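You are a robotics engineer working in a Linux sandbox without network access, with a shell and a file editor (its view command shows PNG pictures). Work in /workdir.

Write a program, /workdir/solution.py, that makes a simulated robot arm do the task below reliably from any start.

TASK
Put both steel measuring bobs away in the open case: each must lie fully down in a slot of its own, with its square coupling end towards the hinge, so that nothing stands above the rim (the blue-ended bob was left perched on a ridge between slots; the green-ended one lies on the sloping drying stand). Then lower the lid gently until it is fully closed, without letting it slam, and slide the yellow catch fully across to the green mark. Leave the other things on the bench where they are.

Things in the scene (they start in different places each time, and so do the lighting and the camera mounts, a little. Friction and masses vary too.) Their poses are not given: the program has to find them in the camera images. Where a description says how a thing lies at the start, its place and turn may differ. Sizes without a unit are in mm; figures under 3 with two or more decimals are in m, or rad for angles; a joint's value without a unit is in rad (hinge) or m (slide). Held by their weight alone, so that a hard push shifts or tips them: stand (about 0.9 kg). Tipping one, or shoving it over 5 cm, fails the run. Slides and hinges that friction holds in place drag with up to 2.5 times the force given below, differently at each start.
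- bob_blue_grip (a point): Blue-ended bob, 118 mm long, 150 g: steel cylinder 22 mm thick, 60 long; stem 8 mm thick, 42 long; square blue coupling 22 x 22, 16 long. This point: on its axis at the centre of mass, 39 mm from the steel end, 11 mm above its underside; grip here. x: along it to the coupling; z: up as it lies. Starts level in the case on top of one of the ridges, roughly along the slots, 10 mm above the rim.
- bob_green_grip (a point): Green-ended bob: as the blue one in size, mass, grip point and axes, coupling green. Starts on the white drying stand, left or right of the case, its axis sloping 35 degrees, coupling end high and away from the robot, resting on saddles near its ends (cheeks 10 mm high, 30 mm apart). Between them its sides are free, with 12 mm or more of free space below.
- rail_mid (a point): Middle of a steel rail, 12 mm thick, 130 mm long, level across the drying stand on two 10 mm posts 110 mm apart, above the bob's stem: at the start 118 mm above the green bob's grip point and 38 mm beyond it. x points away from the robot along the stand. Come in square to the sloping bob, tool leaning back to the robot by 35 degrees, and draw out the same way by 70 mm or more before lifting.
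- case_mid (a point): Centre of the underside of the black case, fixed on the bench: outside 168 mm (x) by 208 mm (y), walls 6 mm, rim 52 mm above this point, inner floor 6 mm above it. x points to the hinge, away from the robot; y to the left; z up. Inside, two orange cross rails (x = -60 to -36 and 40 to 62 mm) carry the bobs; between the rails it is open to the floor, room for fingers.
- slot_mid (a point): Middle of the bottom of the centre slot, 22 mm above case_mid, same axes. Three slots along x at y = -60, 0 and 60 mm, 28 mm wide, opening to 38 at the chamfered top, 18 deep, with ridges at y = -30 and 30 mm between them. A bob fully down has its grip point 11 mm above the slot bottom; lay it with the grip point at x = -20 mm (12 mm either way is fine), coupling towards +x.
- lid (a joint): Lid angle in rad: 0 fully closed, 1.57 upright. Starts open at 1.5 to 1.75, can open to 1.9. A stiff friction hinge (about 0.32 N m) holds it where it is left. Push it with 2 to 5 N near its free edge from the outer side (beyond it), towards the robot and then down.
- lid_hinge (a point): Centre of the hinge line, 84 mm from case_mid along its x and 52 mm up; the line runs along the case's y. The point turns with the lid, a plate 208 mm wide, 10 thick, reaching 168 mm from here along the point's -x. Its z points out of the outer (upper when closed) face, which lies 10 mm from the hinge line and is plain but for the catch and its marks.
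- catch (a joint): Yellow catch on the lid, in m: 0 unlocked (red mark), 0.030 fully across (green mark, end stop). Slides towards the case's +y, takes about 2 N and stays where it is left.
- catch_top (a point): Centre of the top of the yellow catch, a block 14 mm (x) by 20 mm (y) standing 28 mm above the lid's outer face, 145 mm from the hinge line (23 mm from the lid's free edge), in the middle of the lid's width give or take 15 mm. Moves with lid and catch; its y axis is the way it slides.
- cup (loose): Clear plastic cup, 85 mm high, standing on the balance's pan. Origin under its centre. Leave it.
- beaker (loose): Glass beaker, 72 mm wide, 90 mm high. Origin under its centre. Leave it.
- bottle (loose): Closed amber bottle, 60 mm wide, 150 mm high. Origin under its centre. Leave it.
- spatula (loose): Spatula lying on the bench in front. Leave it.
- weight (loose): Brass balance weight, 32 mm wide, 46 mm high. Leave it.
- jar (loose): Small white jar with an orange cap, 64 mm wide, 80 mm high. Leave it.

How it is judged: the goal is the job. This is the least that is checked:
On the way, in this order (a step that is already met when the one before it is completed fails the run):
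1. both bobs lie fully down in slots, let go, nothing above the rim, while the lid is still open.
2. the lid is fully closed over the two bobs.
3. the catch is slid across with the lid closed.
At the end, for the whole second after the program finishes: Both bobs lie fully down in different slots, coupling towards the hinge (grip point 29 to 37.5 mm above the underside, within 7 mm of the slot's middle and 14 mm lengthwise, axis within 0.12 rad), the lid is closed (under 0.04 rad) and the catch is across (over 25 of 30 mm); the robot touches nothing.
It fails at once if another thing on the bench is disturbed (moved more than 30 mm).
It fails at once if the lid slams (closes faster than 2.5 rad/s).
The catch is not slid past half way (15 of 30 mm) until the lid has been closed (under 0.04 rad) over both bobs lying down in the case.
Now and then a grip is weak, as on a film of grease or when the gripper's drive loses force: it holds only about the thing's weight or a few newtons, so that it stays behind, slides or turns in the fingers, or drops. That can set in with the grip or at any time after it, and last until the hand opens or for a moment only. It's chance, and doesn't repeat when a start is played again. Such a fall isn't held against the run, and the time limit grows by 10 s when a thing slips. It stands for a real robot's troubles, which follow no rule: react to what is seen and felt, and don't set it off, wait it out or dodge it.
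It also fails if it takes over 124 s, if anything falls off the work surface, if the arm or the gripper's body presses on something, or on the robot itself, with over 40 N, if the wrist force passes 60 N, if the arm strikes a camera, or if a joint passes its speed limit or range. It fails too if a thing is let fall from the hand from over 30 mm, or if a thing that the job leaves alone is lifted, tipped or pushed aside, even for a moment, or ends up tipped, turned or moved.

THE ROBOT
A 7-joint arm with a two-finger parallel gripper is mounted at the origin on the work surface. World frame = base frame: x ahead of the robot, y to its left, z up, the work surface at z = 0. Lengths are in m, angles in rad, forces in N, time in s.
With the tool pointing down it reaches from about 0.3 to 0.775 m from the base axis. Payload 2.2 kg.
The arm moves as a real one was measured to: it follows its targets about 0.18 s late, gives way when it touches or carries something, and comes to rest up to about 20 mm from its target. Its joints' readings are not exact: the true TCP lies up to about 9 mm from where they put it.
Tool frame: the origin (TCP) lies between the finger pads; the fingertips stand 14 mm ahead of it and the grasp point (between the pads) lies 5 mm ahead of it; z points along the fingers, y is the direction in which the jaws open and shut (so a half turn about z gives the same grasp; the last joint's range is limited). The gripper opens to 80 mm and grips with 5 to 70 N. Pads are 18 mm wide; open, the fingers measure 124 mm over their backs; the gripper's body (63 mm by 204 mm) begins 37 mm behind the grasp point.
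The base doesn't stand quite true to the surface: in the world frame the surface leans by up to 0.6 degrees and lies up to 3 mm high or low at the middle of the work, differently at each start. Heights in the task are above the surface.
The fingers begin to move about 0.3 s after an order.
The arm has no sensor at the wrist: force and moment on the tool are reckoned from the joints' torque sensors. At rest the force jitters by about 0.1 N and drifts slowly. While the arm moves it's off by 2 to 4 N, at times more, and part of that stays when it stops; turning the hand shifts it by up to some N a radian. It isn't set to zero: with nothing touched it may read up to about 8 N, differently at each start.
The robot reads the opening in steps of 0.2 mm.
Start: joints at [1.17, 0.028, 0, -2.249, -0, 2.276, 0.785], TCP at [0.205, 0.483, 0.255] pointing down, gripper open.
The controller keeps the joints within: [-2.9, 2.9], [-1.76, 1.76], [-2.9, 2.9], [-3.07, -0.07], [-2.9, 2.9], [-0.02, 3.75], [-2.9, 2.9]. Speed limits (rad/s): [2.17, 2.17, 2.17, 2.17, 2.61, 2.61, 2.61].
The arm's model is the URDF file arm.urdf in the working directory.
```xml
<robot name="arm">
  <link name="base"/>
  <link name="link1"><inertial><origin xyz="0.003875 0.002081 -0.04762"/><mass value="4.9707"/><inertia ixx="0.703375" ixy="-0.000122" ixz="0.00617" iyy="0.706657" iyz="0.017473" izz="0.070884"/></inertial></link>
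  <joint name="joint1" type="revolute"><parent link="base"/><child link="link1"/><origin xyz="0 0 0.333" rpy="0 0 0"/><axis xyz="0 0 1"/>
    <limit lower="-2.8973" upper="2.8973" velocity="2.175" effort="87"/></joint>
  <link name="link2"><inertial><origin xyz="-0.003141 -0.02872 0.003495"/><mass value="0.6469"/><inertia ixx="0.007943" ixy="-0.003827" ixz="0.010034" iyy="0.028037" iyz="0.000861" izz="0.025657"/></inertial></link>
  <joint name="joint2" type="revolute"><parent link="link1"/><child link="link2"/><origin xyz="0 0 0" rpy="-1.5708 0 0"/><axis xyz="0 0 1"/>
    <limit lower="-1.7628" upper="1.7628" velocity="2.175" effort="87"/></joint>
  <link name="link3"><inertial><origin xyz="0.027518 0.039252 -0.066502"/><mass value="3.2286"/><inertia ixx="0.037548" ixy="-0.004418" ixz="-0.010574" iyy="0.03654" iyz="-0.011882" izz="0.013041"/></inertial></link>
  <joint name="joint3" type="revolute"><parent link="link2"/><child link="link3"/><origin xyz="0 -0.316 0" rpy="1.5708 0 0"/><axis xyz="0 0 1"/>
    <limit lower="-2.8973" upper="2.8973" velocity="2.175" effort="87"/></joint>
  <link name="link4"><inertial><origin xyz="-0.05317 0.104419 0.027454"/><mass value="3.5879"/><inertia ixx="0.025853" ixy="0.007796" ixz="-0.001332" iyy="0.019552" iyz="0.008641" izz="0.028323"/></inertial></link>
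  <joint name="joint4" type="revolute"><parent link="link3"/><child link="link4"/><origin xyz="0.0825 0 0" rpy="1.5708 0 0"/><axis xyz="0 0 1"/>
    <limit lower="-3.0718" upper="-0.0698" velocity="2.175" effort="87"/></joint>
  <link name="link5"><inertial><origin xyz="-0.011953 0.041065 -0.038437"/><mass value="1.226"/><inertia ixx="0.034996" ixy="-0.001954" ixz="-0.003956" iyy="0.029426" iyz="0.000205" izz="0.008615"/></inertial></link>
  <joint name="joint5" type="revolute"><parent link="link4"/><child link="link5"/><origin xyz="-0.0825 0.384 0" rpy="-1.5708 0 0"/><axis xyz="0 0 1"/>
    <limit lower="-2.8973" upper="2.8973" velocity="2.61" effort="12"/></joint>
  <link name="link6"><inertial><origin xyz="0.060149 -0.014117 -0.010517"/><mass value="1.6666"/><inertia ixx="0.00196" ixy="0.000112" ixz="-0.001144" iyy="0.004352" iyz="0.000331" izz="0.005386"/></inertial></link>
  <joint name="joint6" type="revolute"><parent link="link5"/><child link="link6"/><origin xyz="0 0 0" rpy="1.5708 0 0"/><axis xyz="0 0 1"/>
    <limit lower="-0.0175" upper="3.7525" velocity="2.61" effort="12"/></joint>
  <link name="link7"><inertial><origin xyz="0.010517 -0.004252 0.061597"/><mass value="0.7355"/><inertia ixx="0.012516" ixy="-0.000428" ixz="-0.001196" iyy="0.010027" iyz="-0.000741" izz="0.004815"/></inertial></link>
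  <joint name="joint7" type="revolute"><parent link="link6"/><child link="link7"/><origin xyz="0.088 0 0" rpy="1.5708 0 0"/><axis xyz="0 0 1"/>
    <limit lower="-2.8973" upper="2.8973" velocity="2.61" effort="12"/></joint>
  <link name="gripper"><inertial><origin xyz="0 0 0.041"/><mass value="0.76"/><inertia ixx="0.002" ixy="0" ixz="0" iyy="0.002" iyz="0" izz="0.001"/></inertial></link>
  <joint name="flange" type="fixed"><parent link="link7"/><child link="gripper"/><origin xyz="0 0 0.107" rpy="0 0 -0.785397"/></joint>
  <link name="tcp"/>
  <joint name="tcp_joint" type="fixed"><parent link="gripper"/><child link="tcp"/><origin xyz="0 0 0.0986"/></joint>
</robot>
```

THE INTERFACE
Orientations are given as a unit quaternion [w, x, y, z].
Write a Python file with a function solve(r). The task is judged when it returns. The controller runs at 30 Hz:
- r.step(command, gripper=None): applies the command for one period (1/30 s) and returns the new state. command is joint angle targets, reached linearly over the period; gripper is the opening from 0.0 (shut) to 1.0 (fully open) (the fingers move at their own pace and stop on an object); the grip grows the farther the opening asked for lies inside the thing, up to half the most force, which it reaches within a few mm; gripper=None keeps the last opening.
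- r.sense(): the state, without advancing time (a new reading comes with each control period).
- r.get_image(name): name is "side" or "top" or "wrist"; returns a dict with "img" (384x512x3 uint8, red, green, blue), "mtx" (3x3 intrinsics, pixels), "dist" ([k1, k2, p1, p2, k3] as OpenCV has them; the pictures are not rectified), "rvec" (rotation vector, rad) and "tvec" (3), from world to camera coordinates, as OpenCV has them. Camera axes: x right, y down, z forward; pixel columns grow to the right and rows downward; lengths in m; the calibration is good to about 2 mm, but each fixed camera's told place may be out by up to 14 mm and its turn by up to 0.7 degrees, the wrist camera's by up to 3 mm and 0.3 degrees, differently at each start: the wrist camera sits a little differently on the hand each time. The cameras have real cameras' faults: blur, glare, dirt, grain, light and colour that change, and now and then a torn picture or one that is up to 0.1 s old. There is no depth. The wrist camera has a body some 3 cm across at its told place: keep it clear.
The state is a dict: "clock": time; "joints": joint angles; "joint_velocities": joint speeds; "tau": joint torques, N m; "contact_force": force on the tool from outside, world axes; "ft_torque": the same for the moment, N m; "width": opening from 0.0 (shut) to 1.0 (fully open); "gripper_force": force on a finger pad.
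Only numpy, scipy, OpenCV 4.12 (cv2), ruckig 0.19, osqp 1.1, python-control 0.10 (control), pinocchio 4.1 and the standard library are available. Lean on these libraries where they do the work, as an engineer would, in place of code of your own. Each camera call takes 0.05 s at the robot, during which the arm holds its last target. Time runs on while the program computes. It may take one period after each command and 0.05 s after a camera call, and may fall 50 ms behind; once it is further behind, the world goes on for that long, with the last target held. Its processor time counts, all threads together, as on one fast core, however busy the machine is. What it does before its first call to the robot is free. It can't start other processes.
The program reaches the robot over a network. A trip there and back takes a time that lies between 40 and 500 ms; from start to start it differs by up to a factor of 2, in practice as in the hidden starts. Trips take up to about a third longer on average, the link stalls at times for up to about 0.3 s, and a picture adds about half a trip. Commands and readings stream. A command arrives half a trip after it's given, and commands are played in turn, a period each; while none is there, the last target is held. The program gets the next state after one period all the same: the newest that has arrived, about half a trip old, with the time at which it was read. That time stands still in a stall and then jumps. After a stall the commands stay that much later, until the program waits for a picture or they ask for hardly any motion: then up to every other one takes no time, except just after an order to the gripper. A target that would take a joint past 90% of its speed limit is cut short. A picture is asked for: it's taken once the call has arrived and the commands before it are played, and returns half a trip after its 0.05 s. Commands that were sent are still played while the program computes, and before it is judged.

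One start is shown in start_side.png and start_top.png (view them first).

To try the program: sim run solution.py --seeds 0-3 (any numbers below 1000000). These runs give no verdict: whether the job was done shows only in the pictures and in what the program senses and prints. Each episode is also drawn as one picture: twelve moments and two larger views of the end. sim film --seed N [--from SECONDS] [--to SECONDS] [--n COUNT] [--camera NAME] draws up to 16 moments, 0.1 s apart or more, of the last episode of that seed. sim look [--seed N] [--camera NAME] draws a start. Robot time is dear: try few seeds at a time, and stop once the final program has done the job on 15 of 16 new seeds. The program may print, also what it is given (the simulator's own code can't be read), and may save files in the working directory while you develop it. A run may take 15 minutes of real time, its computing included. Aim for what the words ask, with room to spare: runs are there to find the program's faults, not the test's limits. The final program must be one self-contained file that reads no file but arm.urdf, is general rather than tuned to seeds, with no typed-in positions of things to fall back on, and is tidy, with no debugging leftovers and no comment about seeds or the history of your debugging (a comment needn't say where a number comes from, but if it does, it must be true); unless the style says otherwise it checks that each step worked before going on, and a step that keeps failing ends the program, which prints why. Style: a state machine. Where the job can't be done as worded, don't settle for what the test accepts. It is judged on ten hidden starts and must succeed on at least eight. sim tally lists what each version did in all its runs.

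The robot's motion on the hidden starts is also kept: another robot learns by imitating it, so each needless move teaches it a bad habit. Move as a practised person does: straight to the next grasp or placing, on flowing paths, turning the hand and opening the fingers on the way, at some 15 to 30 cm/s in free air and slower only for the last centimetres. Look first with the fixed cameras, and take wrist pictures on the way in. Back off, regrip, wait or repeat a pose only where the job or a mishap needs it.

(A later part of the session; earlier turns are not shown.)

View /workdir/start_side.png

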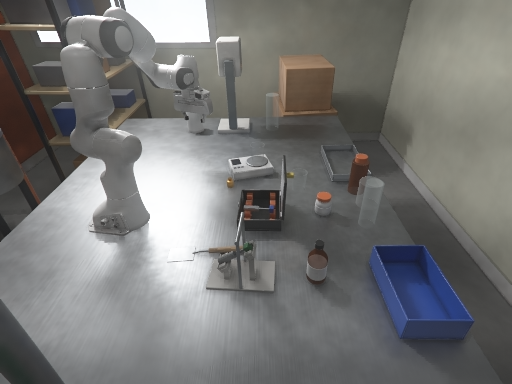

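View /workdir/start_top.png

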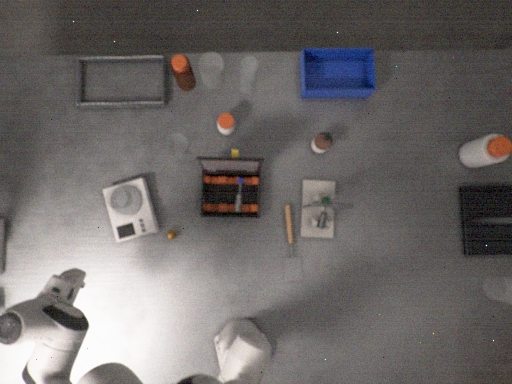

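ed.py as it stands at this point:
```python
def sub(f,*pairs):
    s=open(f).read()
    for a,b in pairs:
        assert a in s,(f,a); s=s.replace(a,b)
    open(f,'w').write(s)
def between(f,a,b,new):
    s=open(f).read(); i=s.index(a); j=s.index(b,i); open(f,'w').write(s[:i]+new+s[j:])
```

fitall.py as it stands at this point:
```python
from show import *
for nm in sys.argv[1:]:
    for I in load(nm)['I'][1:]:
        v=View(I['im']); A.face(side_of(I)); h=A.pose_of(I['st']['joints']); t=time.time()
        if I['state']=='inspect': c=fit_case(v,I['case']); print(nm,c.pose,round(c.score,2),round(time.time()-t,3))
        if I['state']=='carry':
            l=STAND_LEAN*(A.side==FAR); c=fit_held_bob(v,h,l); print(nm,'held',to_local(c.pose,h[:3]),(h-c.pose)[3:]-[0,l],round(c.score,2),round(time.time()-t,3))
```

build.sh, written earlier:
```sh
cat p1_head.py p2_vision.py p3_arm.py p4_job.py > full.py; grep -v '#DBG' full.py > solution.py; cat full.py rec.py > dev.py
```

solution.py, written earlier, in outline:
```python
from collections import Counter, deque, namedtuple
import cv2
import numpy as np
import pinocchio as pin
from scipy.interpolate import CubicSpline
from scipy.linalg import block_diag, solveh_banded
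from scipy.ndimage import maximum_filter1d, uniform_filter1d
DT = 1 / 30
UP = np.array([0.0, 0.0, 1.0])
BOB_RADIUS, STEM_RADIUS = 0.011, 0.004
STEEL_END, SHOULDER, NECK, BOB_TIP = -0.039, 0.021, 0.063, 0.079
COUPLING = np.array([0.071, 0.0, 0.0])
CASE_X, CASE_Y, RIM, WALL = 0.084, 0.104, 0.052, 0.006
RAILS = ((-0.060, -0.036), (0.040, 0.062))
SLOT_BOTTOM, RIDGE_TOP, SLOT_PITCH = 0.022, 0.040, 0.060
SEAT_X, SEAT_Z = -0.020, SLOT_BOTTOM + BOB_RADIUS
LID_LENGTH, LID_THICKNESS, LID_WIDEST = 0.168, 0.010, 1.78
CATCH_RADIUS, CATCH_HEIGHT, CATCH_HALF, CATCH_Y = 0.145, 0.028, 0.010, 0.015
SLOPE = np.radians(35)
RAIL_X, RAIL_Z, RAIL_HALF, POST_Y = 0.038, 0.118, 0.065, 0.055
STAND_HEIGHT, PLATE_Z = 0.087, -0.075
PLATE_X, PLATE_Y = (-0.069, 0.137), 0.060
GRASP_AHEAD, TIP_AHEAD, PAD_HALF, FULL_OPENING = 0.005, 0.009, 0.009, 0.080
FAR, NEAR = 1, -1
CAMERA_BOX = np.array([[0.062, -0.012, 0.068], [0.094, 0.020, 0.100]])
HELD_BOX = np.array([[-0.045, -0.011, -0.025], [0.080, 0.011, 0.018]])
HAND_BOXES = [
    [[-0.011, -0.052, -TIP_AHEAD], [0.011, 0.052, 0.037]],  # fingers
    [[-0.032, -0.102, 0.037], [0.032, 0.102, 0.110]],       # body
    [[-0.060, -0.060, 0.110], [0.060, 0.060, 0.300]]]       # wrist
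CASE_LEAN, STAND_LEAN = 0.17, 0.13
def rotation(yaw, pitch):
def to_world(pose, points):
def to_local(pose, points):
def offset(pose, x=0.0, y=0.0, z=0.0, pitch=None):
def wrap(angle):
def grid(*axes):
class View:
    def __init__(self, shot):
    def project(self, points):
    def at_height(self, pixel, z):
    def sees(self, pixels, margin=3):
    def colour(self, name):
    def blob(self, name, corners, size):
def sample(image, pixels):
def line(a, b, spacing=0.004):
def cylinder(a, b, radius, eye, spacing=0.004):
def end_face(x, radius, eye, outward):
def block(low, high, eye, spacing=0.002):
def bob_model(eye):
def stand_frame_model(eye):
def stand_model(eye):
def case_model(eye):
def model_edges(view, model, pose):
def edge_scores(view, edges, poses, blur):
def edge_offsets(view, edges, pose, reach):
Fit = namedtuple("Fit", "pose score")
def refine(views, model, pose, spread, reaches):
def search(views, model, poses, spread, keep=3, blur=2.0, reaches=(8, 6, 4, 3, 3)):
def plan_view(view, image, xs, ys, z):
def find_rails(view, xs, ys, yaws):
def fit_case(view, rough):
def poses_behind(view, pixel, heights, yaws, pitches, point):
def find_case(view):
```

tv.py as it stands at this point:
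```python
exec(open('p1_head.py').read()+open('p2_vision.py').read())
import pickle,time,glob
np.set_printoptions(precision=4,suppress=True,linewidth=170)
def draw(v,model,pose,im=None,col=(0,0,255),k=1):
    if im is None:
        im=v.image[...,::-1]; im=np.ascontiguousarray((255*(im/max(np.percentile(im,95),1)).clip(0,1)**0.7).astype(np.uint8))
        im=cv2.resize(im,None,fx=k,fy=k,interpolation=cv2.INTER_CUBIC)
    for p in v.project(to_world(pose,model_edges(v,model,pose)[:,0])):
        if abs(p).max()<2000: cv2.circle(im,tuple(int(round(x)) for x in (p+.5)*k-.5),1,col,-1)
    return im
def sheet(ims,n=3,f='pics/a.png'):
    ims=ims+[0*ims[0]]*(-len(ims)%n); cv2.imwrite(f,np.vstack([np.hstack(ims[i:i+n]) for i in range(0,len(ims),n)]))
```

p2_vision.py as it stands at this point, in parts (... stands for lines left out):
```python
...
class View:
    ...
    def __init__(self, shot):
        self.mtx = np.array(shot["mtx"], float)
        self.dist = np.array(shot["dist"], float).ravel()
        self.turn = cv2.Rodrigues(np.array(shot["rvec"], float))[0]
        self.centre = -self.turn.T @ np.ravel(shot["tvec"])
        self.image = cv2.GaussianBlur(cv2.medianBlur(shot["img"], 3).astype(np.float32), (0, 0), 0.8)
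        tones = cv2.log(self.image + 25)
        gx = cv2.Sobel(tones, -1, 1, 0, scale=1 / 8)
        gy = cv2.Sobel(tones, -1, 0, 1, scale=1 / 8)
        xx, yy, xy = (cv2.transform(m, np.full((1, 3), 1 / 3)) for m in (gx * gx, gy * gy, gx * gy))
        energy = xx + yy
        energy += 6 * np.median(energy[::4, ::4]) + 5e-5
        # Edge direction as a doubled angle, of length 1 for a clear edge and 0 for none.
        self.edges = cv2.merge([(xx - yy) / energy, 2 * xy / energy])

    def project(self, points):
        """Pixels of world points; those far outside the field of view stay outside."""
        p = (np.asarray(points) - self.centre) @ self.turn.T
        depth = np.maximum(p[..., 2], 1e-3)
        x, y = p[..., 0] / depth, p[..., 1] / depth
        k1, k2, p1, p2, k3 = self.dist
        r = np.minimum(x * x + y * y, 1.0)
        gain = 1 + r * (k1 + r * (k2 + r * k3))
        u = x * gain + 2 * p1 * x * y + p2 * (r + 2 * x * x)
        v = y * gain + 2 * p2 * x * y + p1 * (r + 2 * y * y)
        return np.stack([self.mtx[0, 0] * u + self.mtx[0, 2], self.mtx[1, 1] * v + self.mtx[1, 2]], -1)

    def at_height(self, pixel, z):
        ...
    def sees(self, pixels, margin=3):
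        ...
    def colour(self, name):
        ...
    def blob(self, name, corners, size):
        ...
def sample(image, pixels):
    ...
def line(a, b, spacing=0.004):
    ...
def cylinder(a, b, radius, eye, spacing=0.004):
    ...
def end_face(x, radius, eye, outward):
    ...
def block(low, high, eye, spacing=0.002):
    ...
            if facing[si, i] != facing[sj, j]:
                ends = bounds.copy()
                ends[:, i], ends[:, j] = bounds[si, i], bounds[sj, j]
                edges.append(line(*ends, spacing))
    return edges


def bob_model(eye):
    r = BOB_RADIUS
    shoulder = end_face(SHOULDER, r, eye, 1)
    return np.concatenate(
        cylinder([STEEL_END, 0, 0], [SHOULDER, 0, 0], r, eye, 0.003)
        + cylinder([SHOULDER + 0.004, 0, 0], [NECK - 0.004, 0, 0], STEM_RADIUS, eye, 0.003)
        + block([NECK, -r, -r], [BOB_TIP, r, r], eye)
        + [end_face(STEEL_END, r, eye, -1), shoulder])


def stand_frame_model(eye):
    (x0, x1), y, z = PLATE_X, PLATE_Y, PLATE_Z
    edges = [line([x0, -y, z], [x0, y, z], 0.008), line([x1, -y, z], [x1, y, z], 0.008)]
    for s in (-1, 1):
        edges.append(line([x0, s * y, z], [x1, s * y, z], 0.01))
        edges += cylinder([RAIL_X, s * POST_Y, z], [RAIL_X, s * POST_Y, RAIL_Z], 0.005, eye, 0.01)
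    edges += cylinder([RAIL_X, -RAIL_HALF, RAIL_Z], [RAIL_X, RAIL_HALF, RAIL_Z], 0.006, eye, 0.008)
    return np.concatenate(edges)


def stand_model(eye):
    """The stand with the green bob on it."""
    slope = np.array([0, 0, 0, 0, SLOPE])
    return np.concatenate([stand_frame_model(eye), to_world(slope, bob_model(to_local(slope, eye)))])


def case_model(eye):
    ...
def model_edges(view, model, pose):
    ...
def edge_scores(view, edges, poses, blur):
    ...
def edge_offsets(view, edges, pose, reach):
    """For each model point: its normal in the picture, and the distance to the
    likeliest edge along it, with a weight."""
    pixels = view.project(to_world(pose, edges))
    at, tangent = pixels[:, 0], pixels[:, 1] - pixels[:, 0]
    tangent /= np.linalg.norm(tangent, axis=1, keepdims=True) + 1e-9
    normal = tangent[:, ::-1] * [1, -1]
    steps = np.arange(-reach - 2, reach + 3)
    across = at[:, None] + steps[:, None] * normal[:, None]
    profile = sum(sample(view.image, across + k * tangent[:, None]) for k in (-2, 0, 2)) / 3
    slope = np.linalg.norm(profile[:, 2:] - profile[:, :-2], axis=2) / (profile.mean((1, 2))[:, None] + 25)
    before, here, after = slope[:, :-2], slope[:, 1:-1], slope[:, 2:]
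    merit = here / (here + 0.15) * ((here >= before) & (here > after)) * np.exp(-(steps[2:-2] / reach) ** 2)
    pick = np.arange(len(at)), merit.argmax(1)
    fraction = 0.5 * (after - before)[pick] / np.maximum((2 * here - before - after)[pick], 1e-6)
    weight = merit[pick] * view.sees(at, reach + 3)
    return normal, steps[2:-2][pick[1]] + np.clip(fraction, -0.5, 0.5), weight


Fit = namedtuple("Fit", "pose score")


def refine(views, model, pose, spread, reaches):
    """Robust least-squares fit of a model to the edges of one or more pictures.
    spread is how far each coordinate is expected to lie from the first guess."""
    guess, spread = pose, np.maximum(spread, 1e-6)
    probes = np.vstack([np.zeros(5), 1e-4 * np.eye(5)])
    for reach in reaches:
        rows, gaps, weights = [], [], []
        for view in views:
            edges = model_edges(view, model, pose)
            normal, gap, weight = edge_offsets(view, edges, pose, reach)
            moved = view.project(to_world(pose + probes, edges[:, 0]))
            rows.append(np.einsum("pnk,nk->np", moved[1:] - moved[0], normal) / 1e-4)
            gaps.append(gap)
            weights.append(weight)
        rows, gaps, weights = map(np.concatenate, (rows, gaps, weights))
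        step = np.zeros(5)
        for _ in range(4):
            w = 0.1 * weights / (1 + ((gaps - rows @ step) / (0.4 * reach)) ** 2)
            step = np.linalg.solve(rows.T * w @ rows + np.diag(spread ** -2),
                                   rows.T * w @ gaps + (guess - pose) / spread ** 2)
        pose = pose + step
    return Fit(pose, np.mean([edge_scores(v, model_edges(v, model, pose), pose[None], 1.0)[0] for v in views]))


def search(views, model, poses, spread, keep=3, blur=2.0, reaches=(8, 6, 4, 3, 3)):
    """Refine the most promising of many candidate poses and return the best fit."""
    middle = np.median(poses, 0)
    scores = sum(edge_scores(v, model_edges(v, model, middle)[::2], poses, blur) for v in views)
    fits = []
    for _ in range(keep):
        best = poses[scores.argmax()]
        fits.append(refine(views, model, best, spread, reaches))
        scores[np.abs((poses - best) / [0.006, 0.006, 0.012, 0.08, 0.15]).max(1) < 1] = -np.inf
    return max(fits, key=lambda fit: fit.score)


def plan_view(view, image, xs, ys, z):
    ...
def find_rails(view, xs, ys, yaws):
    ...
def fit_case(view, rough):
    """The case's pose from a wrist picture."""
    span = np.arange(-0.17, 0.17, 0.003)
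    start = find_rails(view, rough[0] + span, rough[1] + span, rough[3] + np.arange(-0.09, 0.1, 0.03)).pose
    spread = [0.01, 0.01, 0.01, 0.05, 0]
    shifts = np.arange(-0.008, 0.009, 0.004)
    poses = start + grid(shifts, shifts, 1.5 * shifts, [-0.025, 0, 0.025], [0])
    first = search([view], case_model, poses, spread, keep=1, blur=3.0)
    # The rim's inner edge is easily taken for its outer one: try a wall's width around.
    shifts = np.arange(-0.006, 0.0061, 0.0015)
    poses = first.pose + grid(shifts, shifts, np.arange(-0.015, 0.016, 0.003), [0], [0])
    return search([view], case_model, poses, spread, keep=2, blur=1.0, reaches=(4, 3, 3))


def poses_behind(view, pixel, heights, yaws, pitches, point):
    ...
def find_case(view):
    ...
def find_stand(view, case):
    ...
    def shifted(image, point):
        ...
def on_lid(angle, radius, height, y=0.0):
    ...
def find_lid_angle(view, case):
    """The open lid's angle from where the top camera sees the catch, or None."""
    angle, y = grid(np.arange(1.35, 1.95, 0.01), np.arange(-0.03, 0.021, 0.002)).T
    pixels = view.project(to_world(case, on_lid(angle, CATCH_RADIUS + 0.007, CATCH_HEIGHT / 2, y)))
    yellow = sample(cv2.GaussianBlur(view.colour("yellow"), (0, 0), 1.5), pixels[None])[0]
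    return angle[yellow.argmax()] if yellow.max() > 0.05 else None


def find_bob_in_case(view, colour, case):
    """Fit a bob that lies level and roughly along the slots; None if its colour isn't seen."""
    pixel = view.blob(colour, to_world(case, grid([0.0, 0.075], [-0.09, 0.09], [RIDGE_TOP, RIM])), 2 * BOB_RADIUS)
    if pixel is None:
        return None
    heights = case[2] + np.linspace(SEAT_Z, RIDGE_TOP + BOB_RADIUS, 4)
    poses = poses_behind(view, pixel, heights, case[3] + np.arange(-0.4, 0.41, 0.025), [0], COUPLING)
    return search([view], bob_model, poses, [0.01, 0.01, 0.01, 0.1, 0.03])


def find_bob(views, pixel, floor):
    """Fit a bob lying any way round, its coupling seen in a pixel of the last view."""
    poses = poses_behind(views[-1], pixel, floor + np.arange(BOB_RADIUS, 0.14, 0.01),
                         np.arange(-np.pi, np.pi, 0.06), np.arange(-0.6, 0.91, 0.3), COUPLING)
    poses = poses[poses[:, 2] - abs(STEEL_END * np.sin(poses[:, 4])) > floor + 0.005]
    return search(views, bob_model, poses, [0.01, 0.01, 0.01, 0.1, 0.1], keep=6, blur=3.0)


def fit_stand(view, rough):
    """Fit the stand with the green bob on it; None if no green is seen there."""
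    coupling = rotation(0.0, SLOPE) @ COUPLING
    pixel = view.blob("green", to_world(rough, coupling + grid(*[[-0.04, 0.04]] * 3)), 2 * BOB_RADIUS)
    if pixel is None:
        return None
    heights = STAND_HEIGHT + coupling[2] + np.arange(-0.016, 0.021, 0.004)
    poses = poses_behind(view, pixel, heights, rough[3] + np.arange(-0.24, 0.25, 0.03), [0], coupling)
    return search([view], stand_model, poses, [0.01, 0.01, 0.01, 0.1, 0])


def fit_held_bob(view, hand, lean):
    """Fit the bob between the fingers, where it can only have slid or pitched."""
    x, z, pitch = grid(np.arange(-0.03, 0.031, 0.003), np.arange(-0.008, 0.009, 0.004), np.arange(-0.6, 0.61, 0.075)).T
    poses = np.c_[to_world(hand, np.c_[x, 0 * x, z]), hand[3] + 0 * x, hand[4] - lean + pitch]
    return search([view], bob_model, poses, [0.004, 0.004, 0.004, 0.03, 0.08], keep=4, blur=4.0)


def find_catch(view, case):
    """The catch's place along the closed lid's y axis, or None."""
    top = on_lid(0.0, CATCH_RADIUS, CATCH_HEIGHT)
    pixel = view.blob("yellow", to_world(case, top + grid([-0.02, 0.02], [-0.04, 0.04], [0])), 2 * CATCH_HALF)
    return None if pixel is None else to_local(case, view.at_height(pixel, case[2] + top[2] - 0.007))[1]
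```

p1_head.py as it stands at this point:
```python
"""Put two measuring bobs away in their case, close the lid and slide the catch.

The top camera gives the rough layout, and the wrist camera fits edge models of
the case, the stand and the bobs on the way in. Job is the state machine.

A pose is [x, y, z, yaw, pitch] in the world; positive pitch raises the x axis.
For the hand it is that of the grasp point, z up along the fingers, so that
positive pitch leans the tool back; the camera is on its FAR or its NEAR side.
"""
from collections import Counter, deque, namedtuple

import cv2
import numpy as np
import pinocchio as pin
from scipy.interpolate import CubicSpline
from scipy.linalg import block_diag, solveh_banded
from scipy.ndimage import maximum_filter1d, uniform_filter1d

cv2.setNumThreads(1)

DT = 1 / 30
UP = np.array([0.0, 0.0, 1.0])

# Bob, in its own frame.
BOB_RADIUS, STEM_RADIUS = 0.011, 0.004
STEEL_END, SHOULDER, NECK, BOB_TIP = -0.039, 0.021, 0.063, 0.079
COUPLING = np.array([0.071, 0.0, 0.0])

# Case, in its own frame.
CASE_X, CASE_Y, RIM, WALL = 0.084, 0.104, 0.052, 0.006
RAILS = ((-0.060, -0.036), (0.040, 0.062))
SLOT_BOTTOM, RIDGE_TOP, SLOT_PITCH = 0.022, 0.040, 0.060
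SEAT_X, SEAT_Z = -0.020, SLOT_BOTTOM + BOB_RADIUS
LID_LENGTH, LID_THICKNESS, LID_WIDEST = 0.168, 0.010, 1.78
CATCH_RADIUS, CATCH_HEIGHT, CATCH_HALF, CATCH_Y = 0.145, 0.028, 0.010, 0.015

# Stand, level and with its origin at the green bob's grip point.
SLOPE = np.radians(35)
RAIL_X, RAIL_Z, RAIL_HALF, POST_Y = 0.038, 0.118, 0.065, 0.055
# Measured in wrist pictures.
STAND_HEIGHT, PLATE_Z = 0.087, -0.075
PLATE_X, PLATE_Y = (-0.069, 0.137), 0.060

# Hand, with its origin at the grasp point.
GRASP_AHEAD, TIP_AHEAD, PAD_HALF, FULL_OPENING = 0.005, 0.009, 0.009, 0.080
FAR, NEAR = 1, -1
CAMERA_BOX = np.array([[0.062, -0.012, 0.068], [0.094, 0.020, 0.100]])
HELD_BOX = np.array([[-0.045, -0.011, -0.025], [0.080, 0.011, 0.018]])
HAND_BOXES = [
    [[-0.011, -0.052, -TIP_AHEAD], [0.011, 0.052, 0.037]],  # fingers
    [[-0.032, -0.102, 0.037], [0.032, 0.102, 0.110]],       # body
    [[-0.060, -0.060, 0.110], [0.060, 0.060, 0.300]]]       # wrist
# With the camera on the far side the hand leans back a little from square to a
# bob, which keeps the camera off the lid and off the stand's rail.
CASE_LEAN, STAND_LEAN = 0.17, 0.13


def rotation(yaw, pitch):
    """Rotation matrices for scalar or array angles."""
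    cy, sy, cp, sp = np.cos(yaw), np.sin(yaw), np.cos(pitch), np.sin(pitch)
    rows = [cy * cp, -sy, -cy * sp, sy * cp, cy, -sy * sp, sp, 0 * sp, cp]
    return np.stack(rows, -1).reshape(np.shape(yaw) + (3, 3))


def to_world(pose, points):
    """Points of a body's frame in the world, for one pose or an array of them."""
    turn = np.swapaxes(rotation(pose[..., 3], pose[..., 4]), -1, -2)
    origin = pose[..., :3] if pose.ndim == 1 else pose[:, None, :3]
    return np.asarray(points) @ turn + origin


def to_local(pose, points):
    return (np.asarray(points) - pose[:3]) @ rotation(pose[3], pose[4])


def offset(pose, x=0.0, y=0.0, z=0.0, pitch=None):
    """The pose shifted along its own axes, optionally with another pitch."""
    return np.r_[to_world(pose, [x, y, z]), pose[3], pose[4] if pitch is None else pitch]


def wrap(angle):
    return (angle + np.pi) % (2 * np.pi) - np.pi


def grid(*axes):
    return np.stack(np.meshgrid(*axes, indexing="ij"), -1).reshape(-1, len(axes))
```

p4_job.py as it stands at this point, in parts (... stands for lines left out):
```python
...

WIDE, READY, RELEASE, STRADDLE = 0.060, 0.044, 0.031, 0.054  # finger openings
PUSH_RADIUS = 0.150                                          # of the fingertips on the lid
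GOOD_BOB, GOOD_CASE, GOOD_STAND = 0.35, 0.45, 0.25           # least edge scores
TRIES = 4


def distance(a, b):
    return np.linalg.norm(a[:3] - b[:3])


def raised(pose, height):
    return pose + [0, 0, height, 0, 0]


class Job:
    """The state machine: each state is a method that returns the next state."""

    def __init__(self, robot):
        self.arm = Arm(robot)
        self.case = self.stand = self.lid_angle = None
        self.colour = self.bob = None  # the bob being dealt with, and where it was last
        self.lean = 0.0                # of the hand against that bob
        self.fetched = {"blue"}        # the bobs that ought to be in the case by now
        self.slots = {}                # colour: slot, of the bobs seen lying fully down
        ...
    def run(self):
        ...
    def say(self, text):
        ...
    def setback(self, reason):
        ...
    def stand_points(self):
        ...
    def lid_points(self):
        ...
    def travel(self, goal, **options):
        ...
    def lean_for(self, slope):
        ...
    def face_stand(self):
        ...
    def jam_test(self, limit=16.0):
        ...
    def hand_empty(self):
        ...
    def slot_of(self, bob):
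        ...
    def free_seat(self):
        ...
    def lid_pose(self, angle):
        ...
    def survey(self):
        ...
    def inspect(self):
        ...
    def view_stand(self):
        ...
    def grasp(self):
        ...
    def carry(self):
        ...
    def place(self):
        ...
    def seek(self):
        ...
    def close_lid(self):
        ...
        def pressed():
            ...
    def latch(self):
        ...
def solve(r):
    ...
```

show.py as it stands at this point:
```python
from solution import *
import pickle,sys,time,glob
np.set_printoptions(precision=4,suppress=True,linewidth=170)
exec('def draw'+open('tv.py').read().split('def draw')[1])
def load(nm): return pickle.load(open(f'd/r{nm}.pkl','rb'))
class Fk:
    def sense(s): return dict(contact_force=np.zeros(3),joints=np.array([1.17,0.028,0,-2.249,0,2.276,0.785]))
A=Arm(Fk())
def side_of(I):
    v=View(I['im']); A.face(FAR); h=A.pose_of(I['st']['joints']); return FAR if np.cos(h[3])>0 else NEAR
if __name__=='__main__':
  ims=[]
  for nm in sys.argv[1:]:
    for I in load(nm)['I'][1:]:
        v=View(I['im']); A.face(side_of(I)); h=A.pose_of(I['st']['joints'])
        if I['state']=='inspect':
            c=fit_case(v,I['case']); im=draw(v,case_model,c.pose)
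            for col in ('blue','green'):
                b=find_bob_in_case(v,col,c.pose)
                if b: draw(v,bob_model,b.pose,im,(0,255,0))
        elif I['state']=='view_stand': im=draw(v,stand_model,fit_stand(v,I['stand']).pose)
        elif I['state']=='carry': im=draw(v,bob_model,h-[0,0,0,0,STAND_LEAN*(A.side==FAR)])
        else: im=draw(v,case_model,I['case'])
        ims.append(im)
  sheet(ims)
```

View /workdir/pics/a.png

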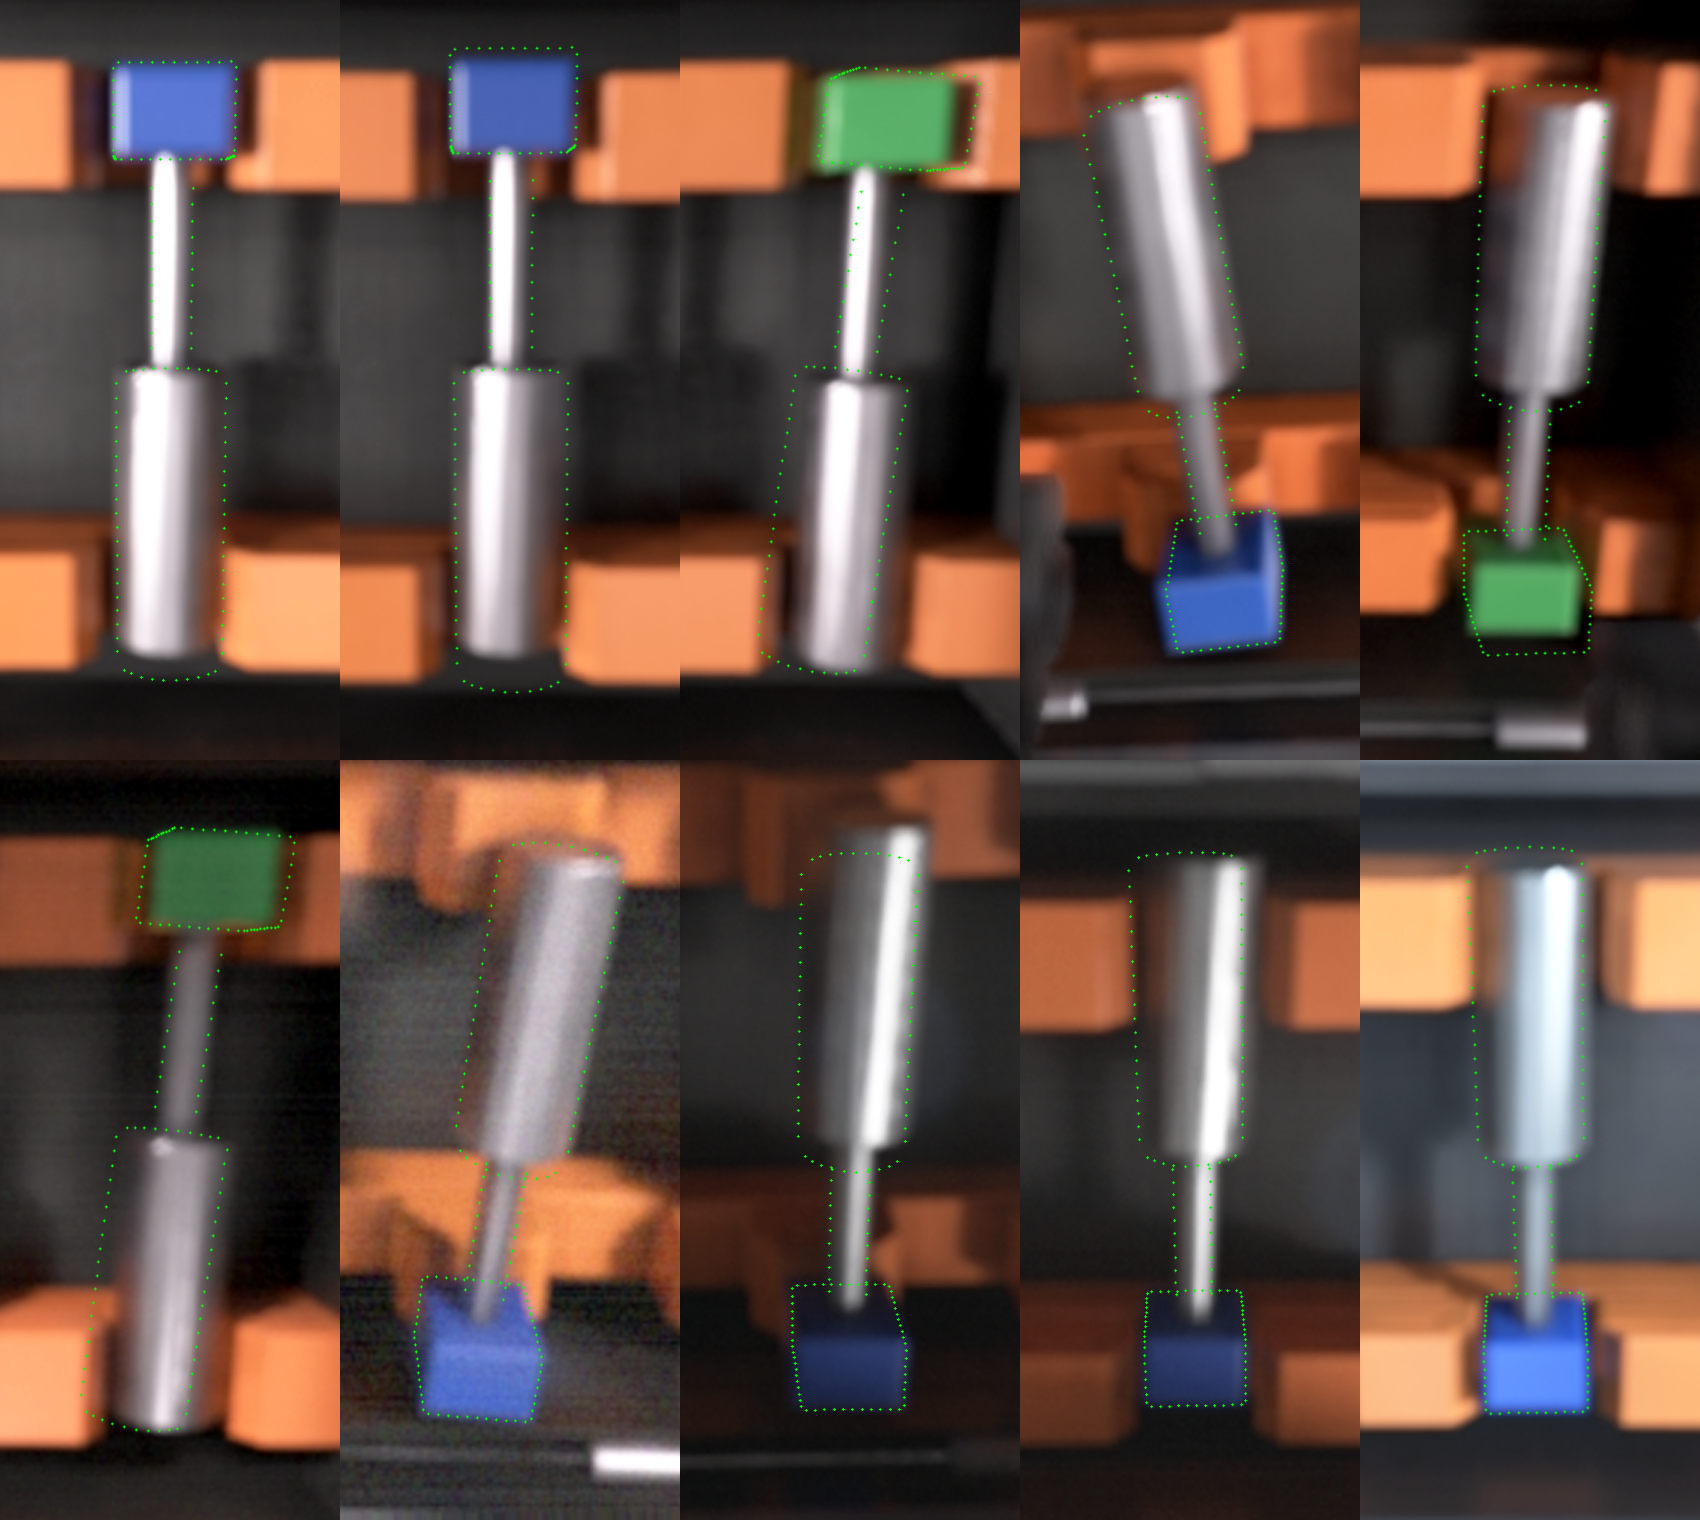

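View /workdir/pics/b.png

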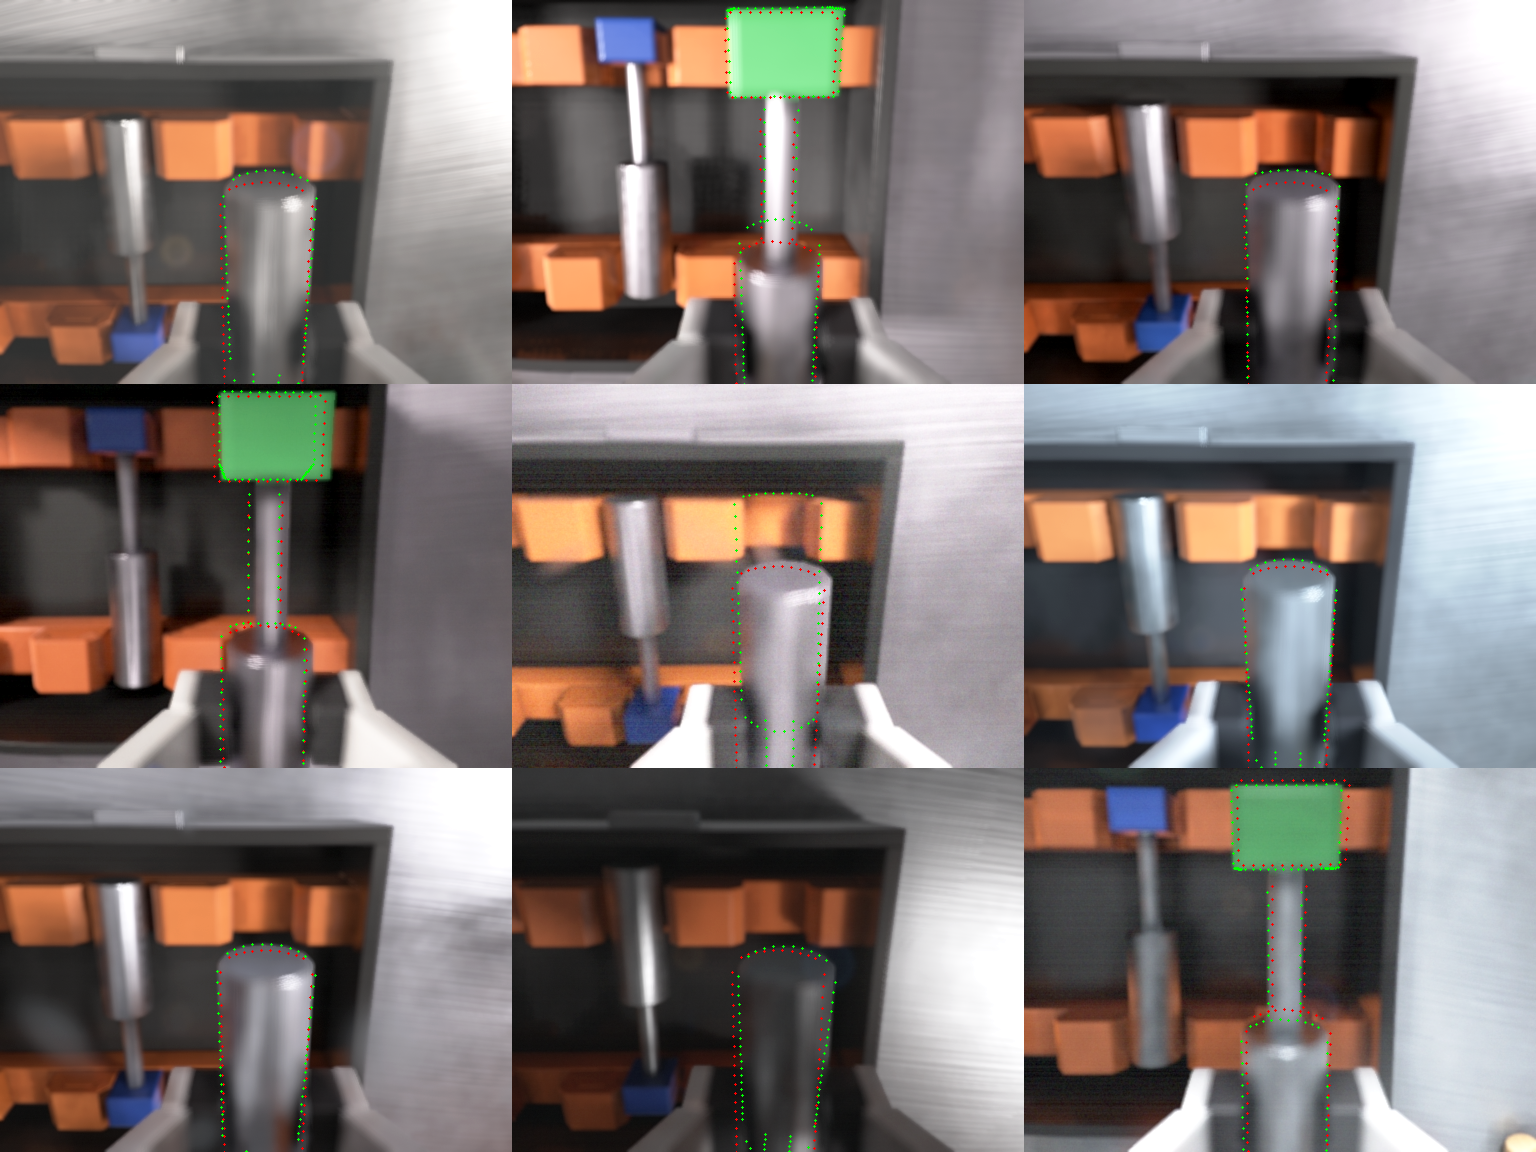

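```bash
cd /workdir; python3 - <<'E'
from ed import *
between('p2_vision.py','        self.image = cv2.GaussianBlur','    def project','''        self.show(cv2.GaussianBlur(cv2.medianBlur(shot["img"], 3).astype(np.float32), (0, 0), 0.8))

    def show(self, image):
        self.image = image
        tones = cv2.log(image + 25)
        gx = cv2.Sobel(tones, -1, 1, 0, scale=1 / 8)
        gy = cv2.Sobel(tones, -1, 0, 1, scale=1 / 8)
        xx, yy, xy = gx * gx, gy * gy, gx * gy
        if image.ndim == 3:
            xx, yy, xy = (cv2.transform(m, np.full((1, 3), 1 / 3)) for m in (xx, yy, xy))
        energy = xx + yy
        energy += 6 * np.median(energy[::4, ::4]) + 5e-5
        # Edge direction as a doubled angle, of length 1 for a clear edge and 0 for none.
        self.edges = cv2.merge([(xx - yy) / energy, 2 * xy / energy])

    def filtered(self, image):
        """The same view showing another image."""
        view = copy.copy(self)
        view.show(image)
        return view

''')
between('p2_vision.py','def bob_model','def stand_frame_model','''def steel_model(eye):
    return np.concatenate(
        cylinder([STEEL_END, 0, 0], [SHOULDER, 0, 0], BOB_RADIUS - 0.001, eye, 0.003)
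        + cylinder([SHOULDER + 0.004, 0, 0], [NECK - 0.004, 0, 0], STEM_RADIUS - 0.0005, eye, 0.003)
        + [end_face(STEEL_END, BOB_RADIUS, eye, -1), end_face(SHOULDER, BOB_RADIUS, eye, 1)])


def coupling_model(eye):
    return np.concatenate(block([NECK, -BOB_RADIUS, -BOB_RADIUS], [BOB_TIP, BOB_RADIUS, BOB_RADIUS], eye))


def bob_cues(view, colour):
    """A bob's coupling is fitted on a map of its colour, its steel on one that hides all colour."""
    tint = np.clip(view.colour(colour), 0.05, 0.25)
    return [(view.filtered(300 * tint), coupling_model), (view.filtered(view.image.min(2)), steel_model)]


''')
sub('p2_vision.py',("""    return np.concatenate([stand_frame_model(eye), to_world(slope, bob_model(to_local(slope, eye)))])""",
"""    bob = [to_world(slope, model(to_local(slope, eye))) for model in (steel_model, coupling_model)]
    return np.concatenate([stand_frame_model(eye)] + bob)"""),
("""    slope = np.linalg.norm(profile[:, 2:] - profile[:, :-2], axis=2) / (profile.mean((1, 2))[:, None] + 25)""",
"""    profile = np.atleast_3d(profile)
    change = np.sqrt(((profile[:, 2:] - profile[:, :-2]) ** 2).mean(2))
    slope = change / (profile.mean((1, 2))[:, None] + 25)"""),("(here + 0.15)","(here + 0.09)"),
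("def refine(views, model, pose, spread, reaches):","def refine(cues, pose, spread, reaches):"),
("fit of a model to the edges of one or more pictures.","fit of a pose to cues, which are pairs of view and model."),
("        for view in views:\n","        for view, model in cues:\n"),
("pose[None], 1.0)[0] for v in views]))","pose[None], 1.0)[0] for v, model in cues]))"),
("def search(views, model, poses","def search(cues, poses"),("blur) for v in views)","blur) for v, model in cues)"),
("refine(views, model, best","refine(cues, best"),("search([view], case_model,","search([(view, case_model)],"),("search([view], stand_model,","search([(view, stand_model)],"))
between('p2_vision.py','def find_bob_in_case','def fit_stand','''def find_bob_on_rails(view, colour, case):
    """Fit a bob that lies across both rails, or return None. One picture says little
    about height, so each end is put on the ridge or in the slot that is under it."""
    pixel = view.blob(colour, to_world(case, grid([0.02, 0.075], [-0.09, 0.09], [RIDGE_TOP, RIM])), 2 * BOB_RADIUS)
    if pixel is None:
        return None
    cues, spread = bob_cues(view, colour), [0.01, 0.01, 0, 0.1, 0]
    feet = np.array([[STEEL_END + 0.012, 0, 0], COUPLING])
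    heights, yaws = np.full(2, SEAT_Z + 0.009), case[3] + np.arange(-0.5, 0.51, 0.02)
    for _ in range(2):
        pitch = np.diff(heights) / distance(*feet)
        fit = search(cues, poses_behind(view, pixel, [case[2] + heights[1]], yaws, pitch, COUPLING), spread)
        x, y, _ = to_local(case, to_world(fit.pose, feet)).T
        in_slot = abs(y - SLOT_PITCH * np.round(y / SLOT_PITCH)) < 0.012
        heights = BOB_RADIUS + np.where(in_slot, SLOT_BOTTOM, RIDGE_TOP)
    return fit if RAILS[1][0] - 0.006 < x[1] < CASE_X - WALL - 0.006 else None


def find_bob(views, colour, pixel, floor):
    """Fit a bob lying any way round, its coupling seen in a pixel of the last view."""
    poses = poses_behind(views[-1], pixel, floor + np.arange(BOB_RADIUS, 0.14, 0.01),
                         np.arange(-np.pi, np.pi, 0.06), np.arange(-0.6, 0.91, 0.3), COUPLING)
    poses = poses[poses[:, 2] - abs(STEEL_END * np.sin(poses[:, 4])) > floor + 0.005]
    cues = [cue for view in views for cue in bob_cues(view, colour)]
    return search(cues, poses, [0.01, 0.01, 0.01, 0.1, 0.1], keep=6, blur=3.0)


''')
between('p2_vision.py','def fit_held_bob','def find_catch','''def fit_held_bob(view, colour, expected):
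    """The pose of a bob between the fingers: the expected one, unless the picture
    clearly shows that it has slid or turned."""
    cues = bob_cues(view, colour)
    x, pitch = grid(np.arange(-0.027, 0.031, 0.003), np.arange(-0.9, 0.91, 0.075)).T
    poses = expected + np.c_[0 * x, 0 * x, 0 * x, 0 * x, pitch]
    poses[:, :3] += rotation(poses[:, 3], poses[:, 4])[:, :, 0] * x[:, None]
    spread = [0.003, 0.003, 0.002, 0.02, 0.04]
    kept = search(cues, poses[(abs(x) < 0.005) & (abs(pitch) < 0.1)], spread, keep=2, blur=4.0)
    moved = search(cues, poses, spread, keep=4, blur=4.0)
    print("   held", *[(to_local(expected, f.pose[:3]).round(4), round(f.pose[4] - expected[4], 2), round(f.score, 2)) for f in (kept, moved)]) #DBG
    return moved.pose if moved.score > 1.4 * max(kept.score, 0.12) else expected


''')
sub('p1_head.py',("from collections","import copy\nfrom collections"),("def wrap(",'''def raised(pose, height):
    return pose + [0, 0, height, 0, 0]


def distance(a, b):
    return np.linalg.norm(a[:3] - b[:3])


def wrap('''))
between('p4_job.py','def distance','class Job','')
E
sh build.sh; sed -i 's/from solution import/from full import/' show.py
cat > fitall.py <<'E'
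from show import *
np.set_printoptions(precision=1,suppress=True,linewidth=170)
for nm in sys.argv[1:] or [f[3:-4] for f in sorted(glob.glob('d/r*.pkl'))]:
    n=0
    for I in load(nm)['I'][1:]:
        if I['name']!='wrist': continue
        v=View(I['im']); A.face(side_of(I)); h=A.pose_of(I['st']['joints']); t=time.time()
        if I['state']=='inspect':
            c=fit_case(v,I['case']); print(nm,'%.2f'%c.score,end=' ')
            for col in ('blue','green')[:1+n]:
                b=find_bob_on_rails(v,col,c.pose)
                if b: print(col,1e3*to_local(c.pose,b.pose[:3]),1e3*to_local(c.pose,to_world(b.pose,[[-.03,0,0],COUPLING]))[:,1],'%.2f'%b.score,end=' ')
                else: print(col,None,end=' ')
            print('t%.2f'%(time.time()-t))
        if I['state']=='view_stand':
            s=fit_stand(v,I['stand']); cu=bob_cues(v,'green'); b=refine(cu,s.pose+[0,0,0,0,SLOPE],[0.003, 0.003, 0.003, 0.05, 0.02], (6, 4, 3)); print('   stand',s.pose*1e3,'%.2f'%s.score,(b.pose-s.pose)*1e3,'%.2f'%b.score)
        if I['state']=='carry':
            n=1; l=STAND_LEAN*(A.side==FAR)
            with np.printoptions(precision=4): fit_held_bob(v,'green',h-[0,0,0,0,l])
E
OMP_NUM_THREADS=1 python3 fitall.py | sed 's/np.float64//g;s/array//g'
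cat > trim.py <<'E'
from show import *
X=[];Y=[];E=[]
for f in glob.glob('d/r*.pkl'):
    d=load(f[3:-4])
    for I in d['I'][1:]:
        if I['name']!='wrist': continue
        l=d['L'][I['k']]; l0=d['L'][I['k']-1]; q=d['L'][min(I['k']+3,len(d['L'])-1)][1]['joints'] if 0 else l[1]['joints']
        J=A.kinematics(l0[3])[2].copy(); K=A.JOINT_STIFFNESS+J.T@A.TOOL_STIFFNESS@J
        X.append(np.c_[np.diag(l0[5]),np.eye(7),J[2]]); Y.append(K@(l0[3]-q)); E.append(J@np.linalg.inv(K))
        if I is d['I'][-2]: break
X,Y,E=map(np.array,(X,Y,E)); p=np.linalg.solve(np.einsum('nij,nik->jk',X,X)+0.3*np.eye(15),np.einsum('nij,ni->j',X,Y)); print(len(X),p.round(2))
for r in (Y,Y-X@p): e=np.einsum('nij,nj->ni',E,r)*1e3; print(e.mean(0).round(1),e.std(0).round(1))
E
python3 trim.py
```

```text
10435 0.63 blue [-13.  -25.6  51. ] [-26.4 -23.7] 0.49 t0.25
10435 0.75 blue [-23.7  -0.7  33. ] [-1.4  1.1] 0.54 t0.17
   stand [492.5 402.4  93.1 371.    0. ] 0.51 [ -0.8  -0.1  -0.7   6.5 614.3] 0.67
   held (([-0.0042,  0.0004,  0.0007]), (-0.08), (0.25)) (([-0.0062,  0.0004,  0.0019]), (-0.22), (0.3))
10435 0.71 blue [-23.6   2.2  33. ] [3.1 0.1] 0.57 green [-11.5  62.4  33. ] [61.7 64. ] 0.53 t0.27
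10435 0.71 blue [-23.5   2.   33. ] [2.7 0.4] 0.56 green [-10.6  63.4  33. ] [63.6 62.8] 0.53 t0.26
191 0.84 blue [-16.8 -30.3  51. ] [-28.4 -34.7] 0.40 t0.17
191 0.85 blue [-17.4   0.4  33. ] [0.4 0.5] 0.49 t0.27
   stand [ 372.8 -347.8   88.   142.9   -0. ] 0.51 [  0.2   0.2   0.3  -2.5 609.3] 0.61
   held (([-0.001 , -0.0003,  0.0024]), (-0.06), (0.58)) (([ 0.0001, -0.0004,  0.001 ]), (-0.15), (0.32))
191 0.81 blue [-17.5   0.2  33. ] [0.1 0.4] 0.54 green [-17.7 -58.   33. ] [-57.1 -60. ] 0.56 t0.32
21651 0.77 blue [-13.   31.3  51. ] [30.9 32.4] 0.39 t0.25
21651 0.71 blue [-17.7  -2.9  33. ] [-3.9 -0.6] 0.59 t0.24
   stand [ 342.9 -422.7   83.4 -112.9   -0. ] 0.56 [ -0.9   0.1   1.9  14.6 625. ] 0.72
   held (([-0.0008, -0.0005, -0.0004]), (-0.06), (0.5)) (([ 0.0023, -0.0004,  0.0003]), (0.14), (0.36))
21651 0.66 blue [-18.5  -3.1  33. ] [-4.1 -0.8] 0.61 green [-15.9 -58.2  33. ] [-57.  -60.9] 0.56 t0.36
21651 0.67 blue [-17.4  -3.1  33. ] [-4.1 -0.5] 0.56 green [-18.  -61.2  33. ] [-62.7 -57.6] 0.50 t0.36
24775 0.80 blue [-19.4 -29.4  51. ] [-28.7 -31.1] 0.51 t0.24
24775 0.80 blue [-18.1  -0.1  33. ] [ 0.2 -0.9] 0.59 t0.22
24775 0.79 blue [-15.1   1.   33. ] [ 1.5 -0.1] 0.56 t0.23
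   stand [ 542.1 -328.    86.6    7.3   -0. ] 0.62 [ -0.8  -0.4   0.9  26.1 620.1] 0.70
   held (([-0.    ,  0.    ,  0.0001]), (0.01), (0.48)) (([-0.    ,  0.    ,  0.0001]), (0.01), (0.48))
24775 0.74 blue [-15.3  -2.3  33. ] [-3.2 -0.2] 0.50 green [-20.  -61.4  33. ] [-61.4 -61.4] 0.57 t0.37
25223 0.69 blue [-16.9 -30.   51. ] [-31.6 -26.3] 0.51 t0.23
25223 0.76 blue [-19.9   2.   33. ] [ 3.3 -1. ] 0.50 t0.23
   stand [ 438.6  326.4   98.  -189.5    0. ] 0.44 [  0.8  -0.2  -1.1  -0.3 609.3] 0.68
   held (([-0.0026,  0.0002,  0.0006]), (-0.08), (0.3)) (([-0.0033,  0.    ,  0.0008]), (-0.15), (0.31))
25223 0.73 blue [-20.1   1.2  33. ] [1.6 0.2] 0.52 green [-11.6  58.3  33. ] [57.7 59.8] 0.54 t0.35
26752 0.78 blue [-23.1 -26.4  51. ] [-26.5 -26.3] 0.58 t0.17
26752 0.83 blue [-17.7   3.2  33. ] [2.8 4.3] 0.50 t0.16
   stand [ 435.3  374.9   99.7 -159.5    0. ] 0.46 [  0.   -0.1  -0.8  -1.5 609.9] 0.64
   held (([-0.0023,  0.001 ,  0.0006]), (-0.08), (0.23)) (([-0.0055,  0.0011,  0.0016]), (-0.29), (0.3))
26752 0.80 blue [-17.4   4.5  33. ] [5.2 2.8] 0.54 green [-16.   64.4  33. ] [64.1 64.9] 0.60 t0.28
40540 0.74 blue [-15.  -31.1  51. ] [-33.1 -26.3] 0.57 t0.24
40540 0.77 blue [-19.   -0.6  33. ] [-1.4  1.4] 0.57 t0.26
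   stand [ 577.5  244.6   99.1 -251.7   -0. ] 0.41 [ -0.   -0.   -0.5  -0.3 611.4] 0.43
   held (([-0.0039,  0.0012,  0.0006]), (-0.08), (0.26)) (([-0.0057,  0.0007,  0.0014]), (-0.22), (0.31))
40540 0.73 blue [-18.8  -0.3  33. ] [-1.1  1.4] 0.57 green [-15.2  58.7  33. ] [58.4 59.6] 0.52 t0.34
44349 0.62 blue [-11.4  35.   51. ] [36.8 30.7] 0.41 t0.27
44349 0.76 blue [-19.2   2.6  33. ] [ 3.7 -0.1] 0.47 t0.27
   stand [385.6 335.9  99.1 273.4  -0. ] 0.47 [  0.1  -0.2  -2.1   2.6 607.8] 0.63
   held (([-0.0024,  0.0007,  0.0002]), (-0.07), (0.11)) (([ 0.0244,  0.0009, -0.0172]), (-0.59), (0.21))
44349 0.71 blue [-18.9   2.5  33. ] [2.9 1.6] 0.51 green [-17.2  60.6  33. ] [60.4 61. ] 0.60 t0.38
61868 0.69 blue [-20.9  33.5  51. ] [33.9 32.5] 0.56 t0.27
61868 0.77 blue [-19.7  -1.8  33. ] [-2.4 -0.4] 0.55 t0.28
   stand [417.4 434.   91.9 248.2   0. ] 0.51 [ -0.2   0.   -0.    3.  612. ] 0.69
   held (([-0.0025,  0.0003,  0.0007]), (-0.08), (0.29)) (([-0.0032,  0.0001,  0.0007]), (-0.15), (0.29))
61868 0.71 blue [-19.6  -0.3  33. ] [-0.  -1.1] 0.59 green [-15.8  62.6  33. ] [62.3 63.5] 0.61 t0.39
6791 0.78 blue [-9.5 39.3 38. ] [41.8 33.4] 0.51 t0.24
6791 0.79 blue [-27.3   3.4  33. ] [ 4.9 -0.1] 0.61 t0.16
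   stand [456.3 386.6  89.8 -99.2  -0. ] 0.52 [  0.1  -0.1  -0.1   7.8 615.5] 0.68
   held (([-0.0018,  0.0009,  0.0007]), (-0.08), (0.21)) (([-0.0054,  0.001 ,  0.0019]), (-0.3), (0.25))
6791 0.76 blue [-27.5  -0.2  33. ] [-0.4  0.3] 0.60 green [-14.5  58.1  33. ] [57.3 59.9] 0.44 t0.28
54 [-0.44 -0.37 -0.1   0.02  0.01 -0.1  -0.01 -0.45  0.43 -0.17 -0.03 -0.05  0.13 -0.    0.45]
[ 1.3 -0.7 -0.7 -1.2 -2.4 -0.1] [0.9 1.1 1.4 2.  4.  2.5]
[ 0.  -0.1 -0.  -0.9 -0.5 -0.2] [0.7 0.9 0.7 1.3 3.1 1.9]
```

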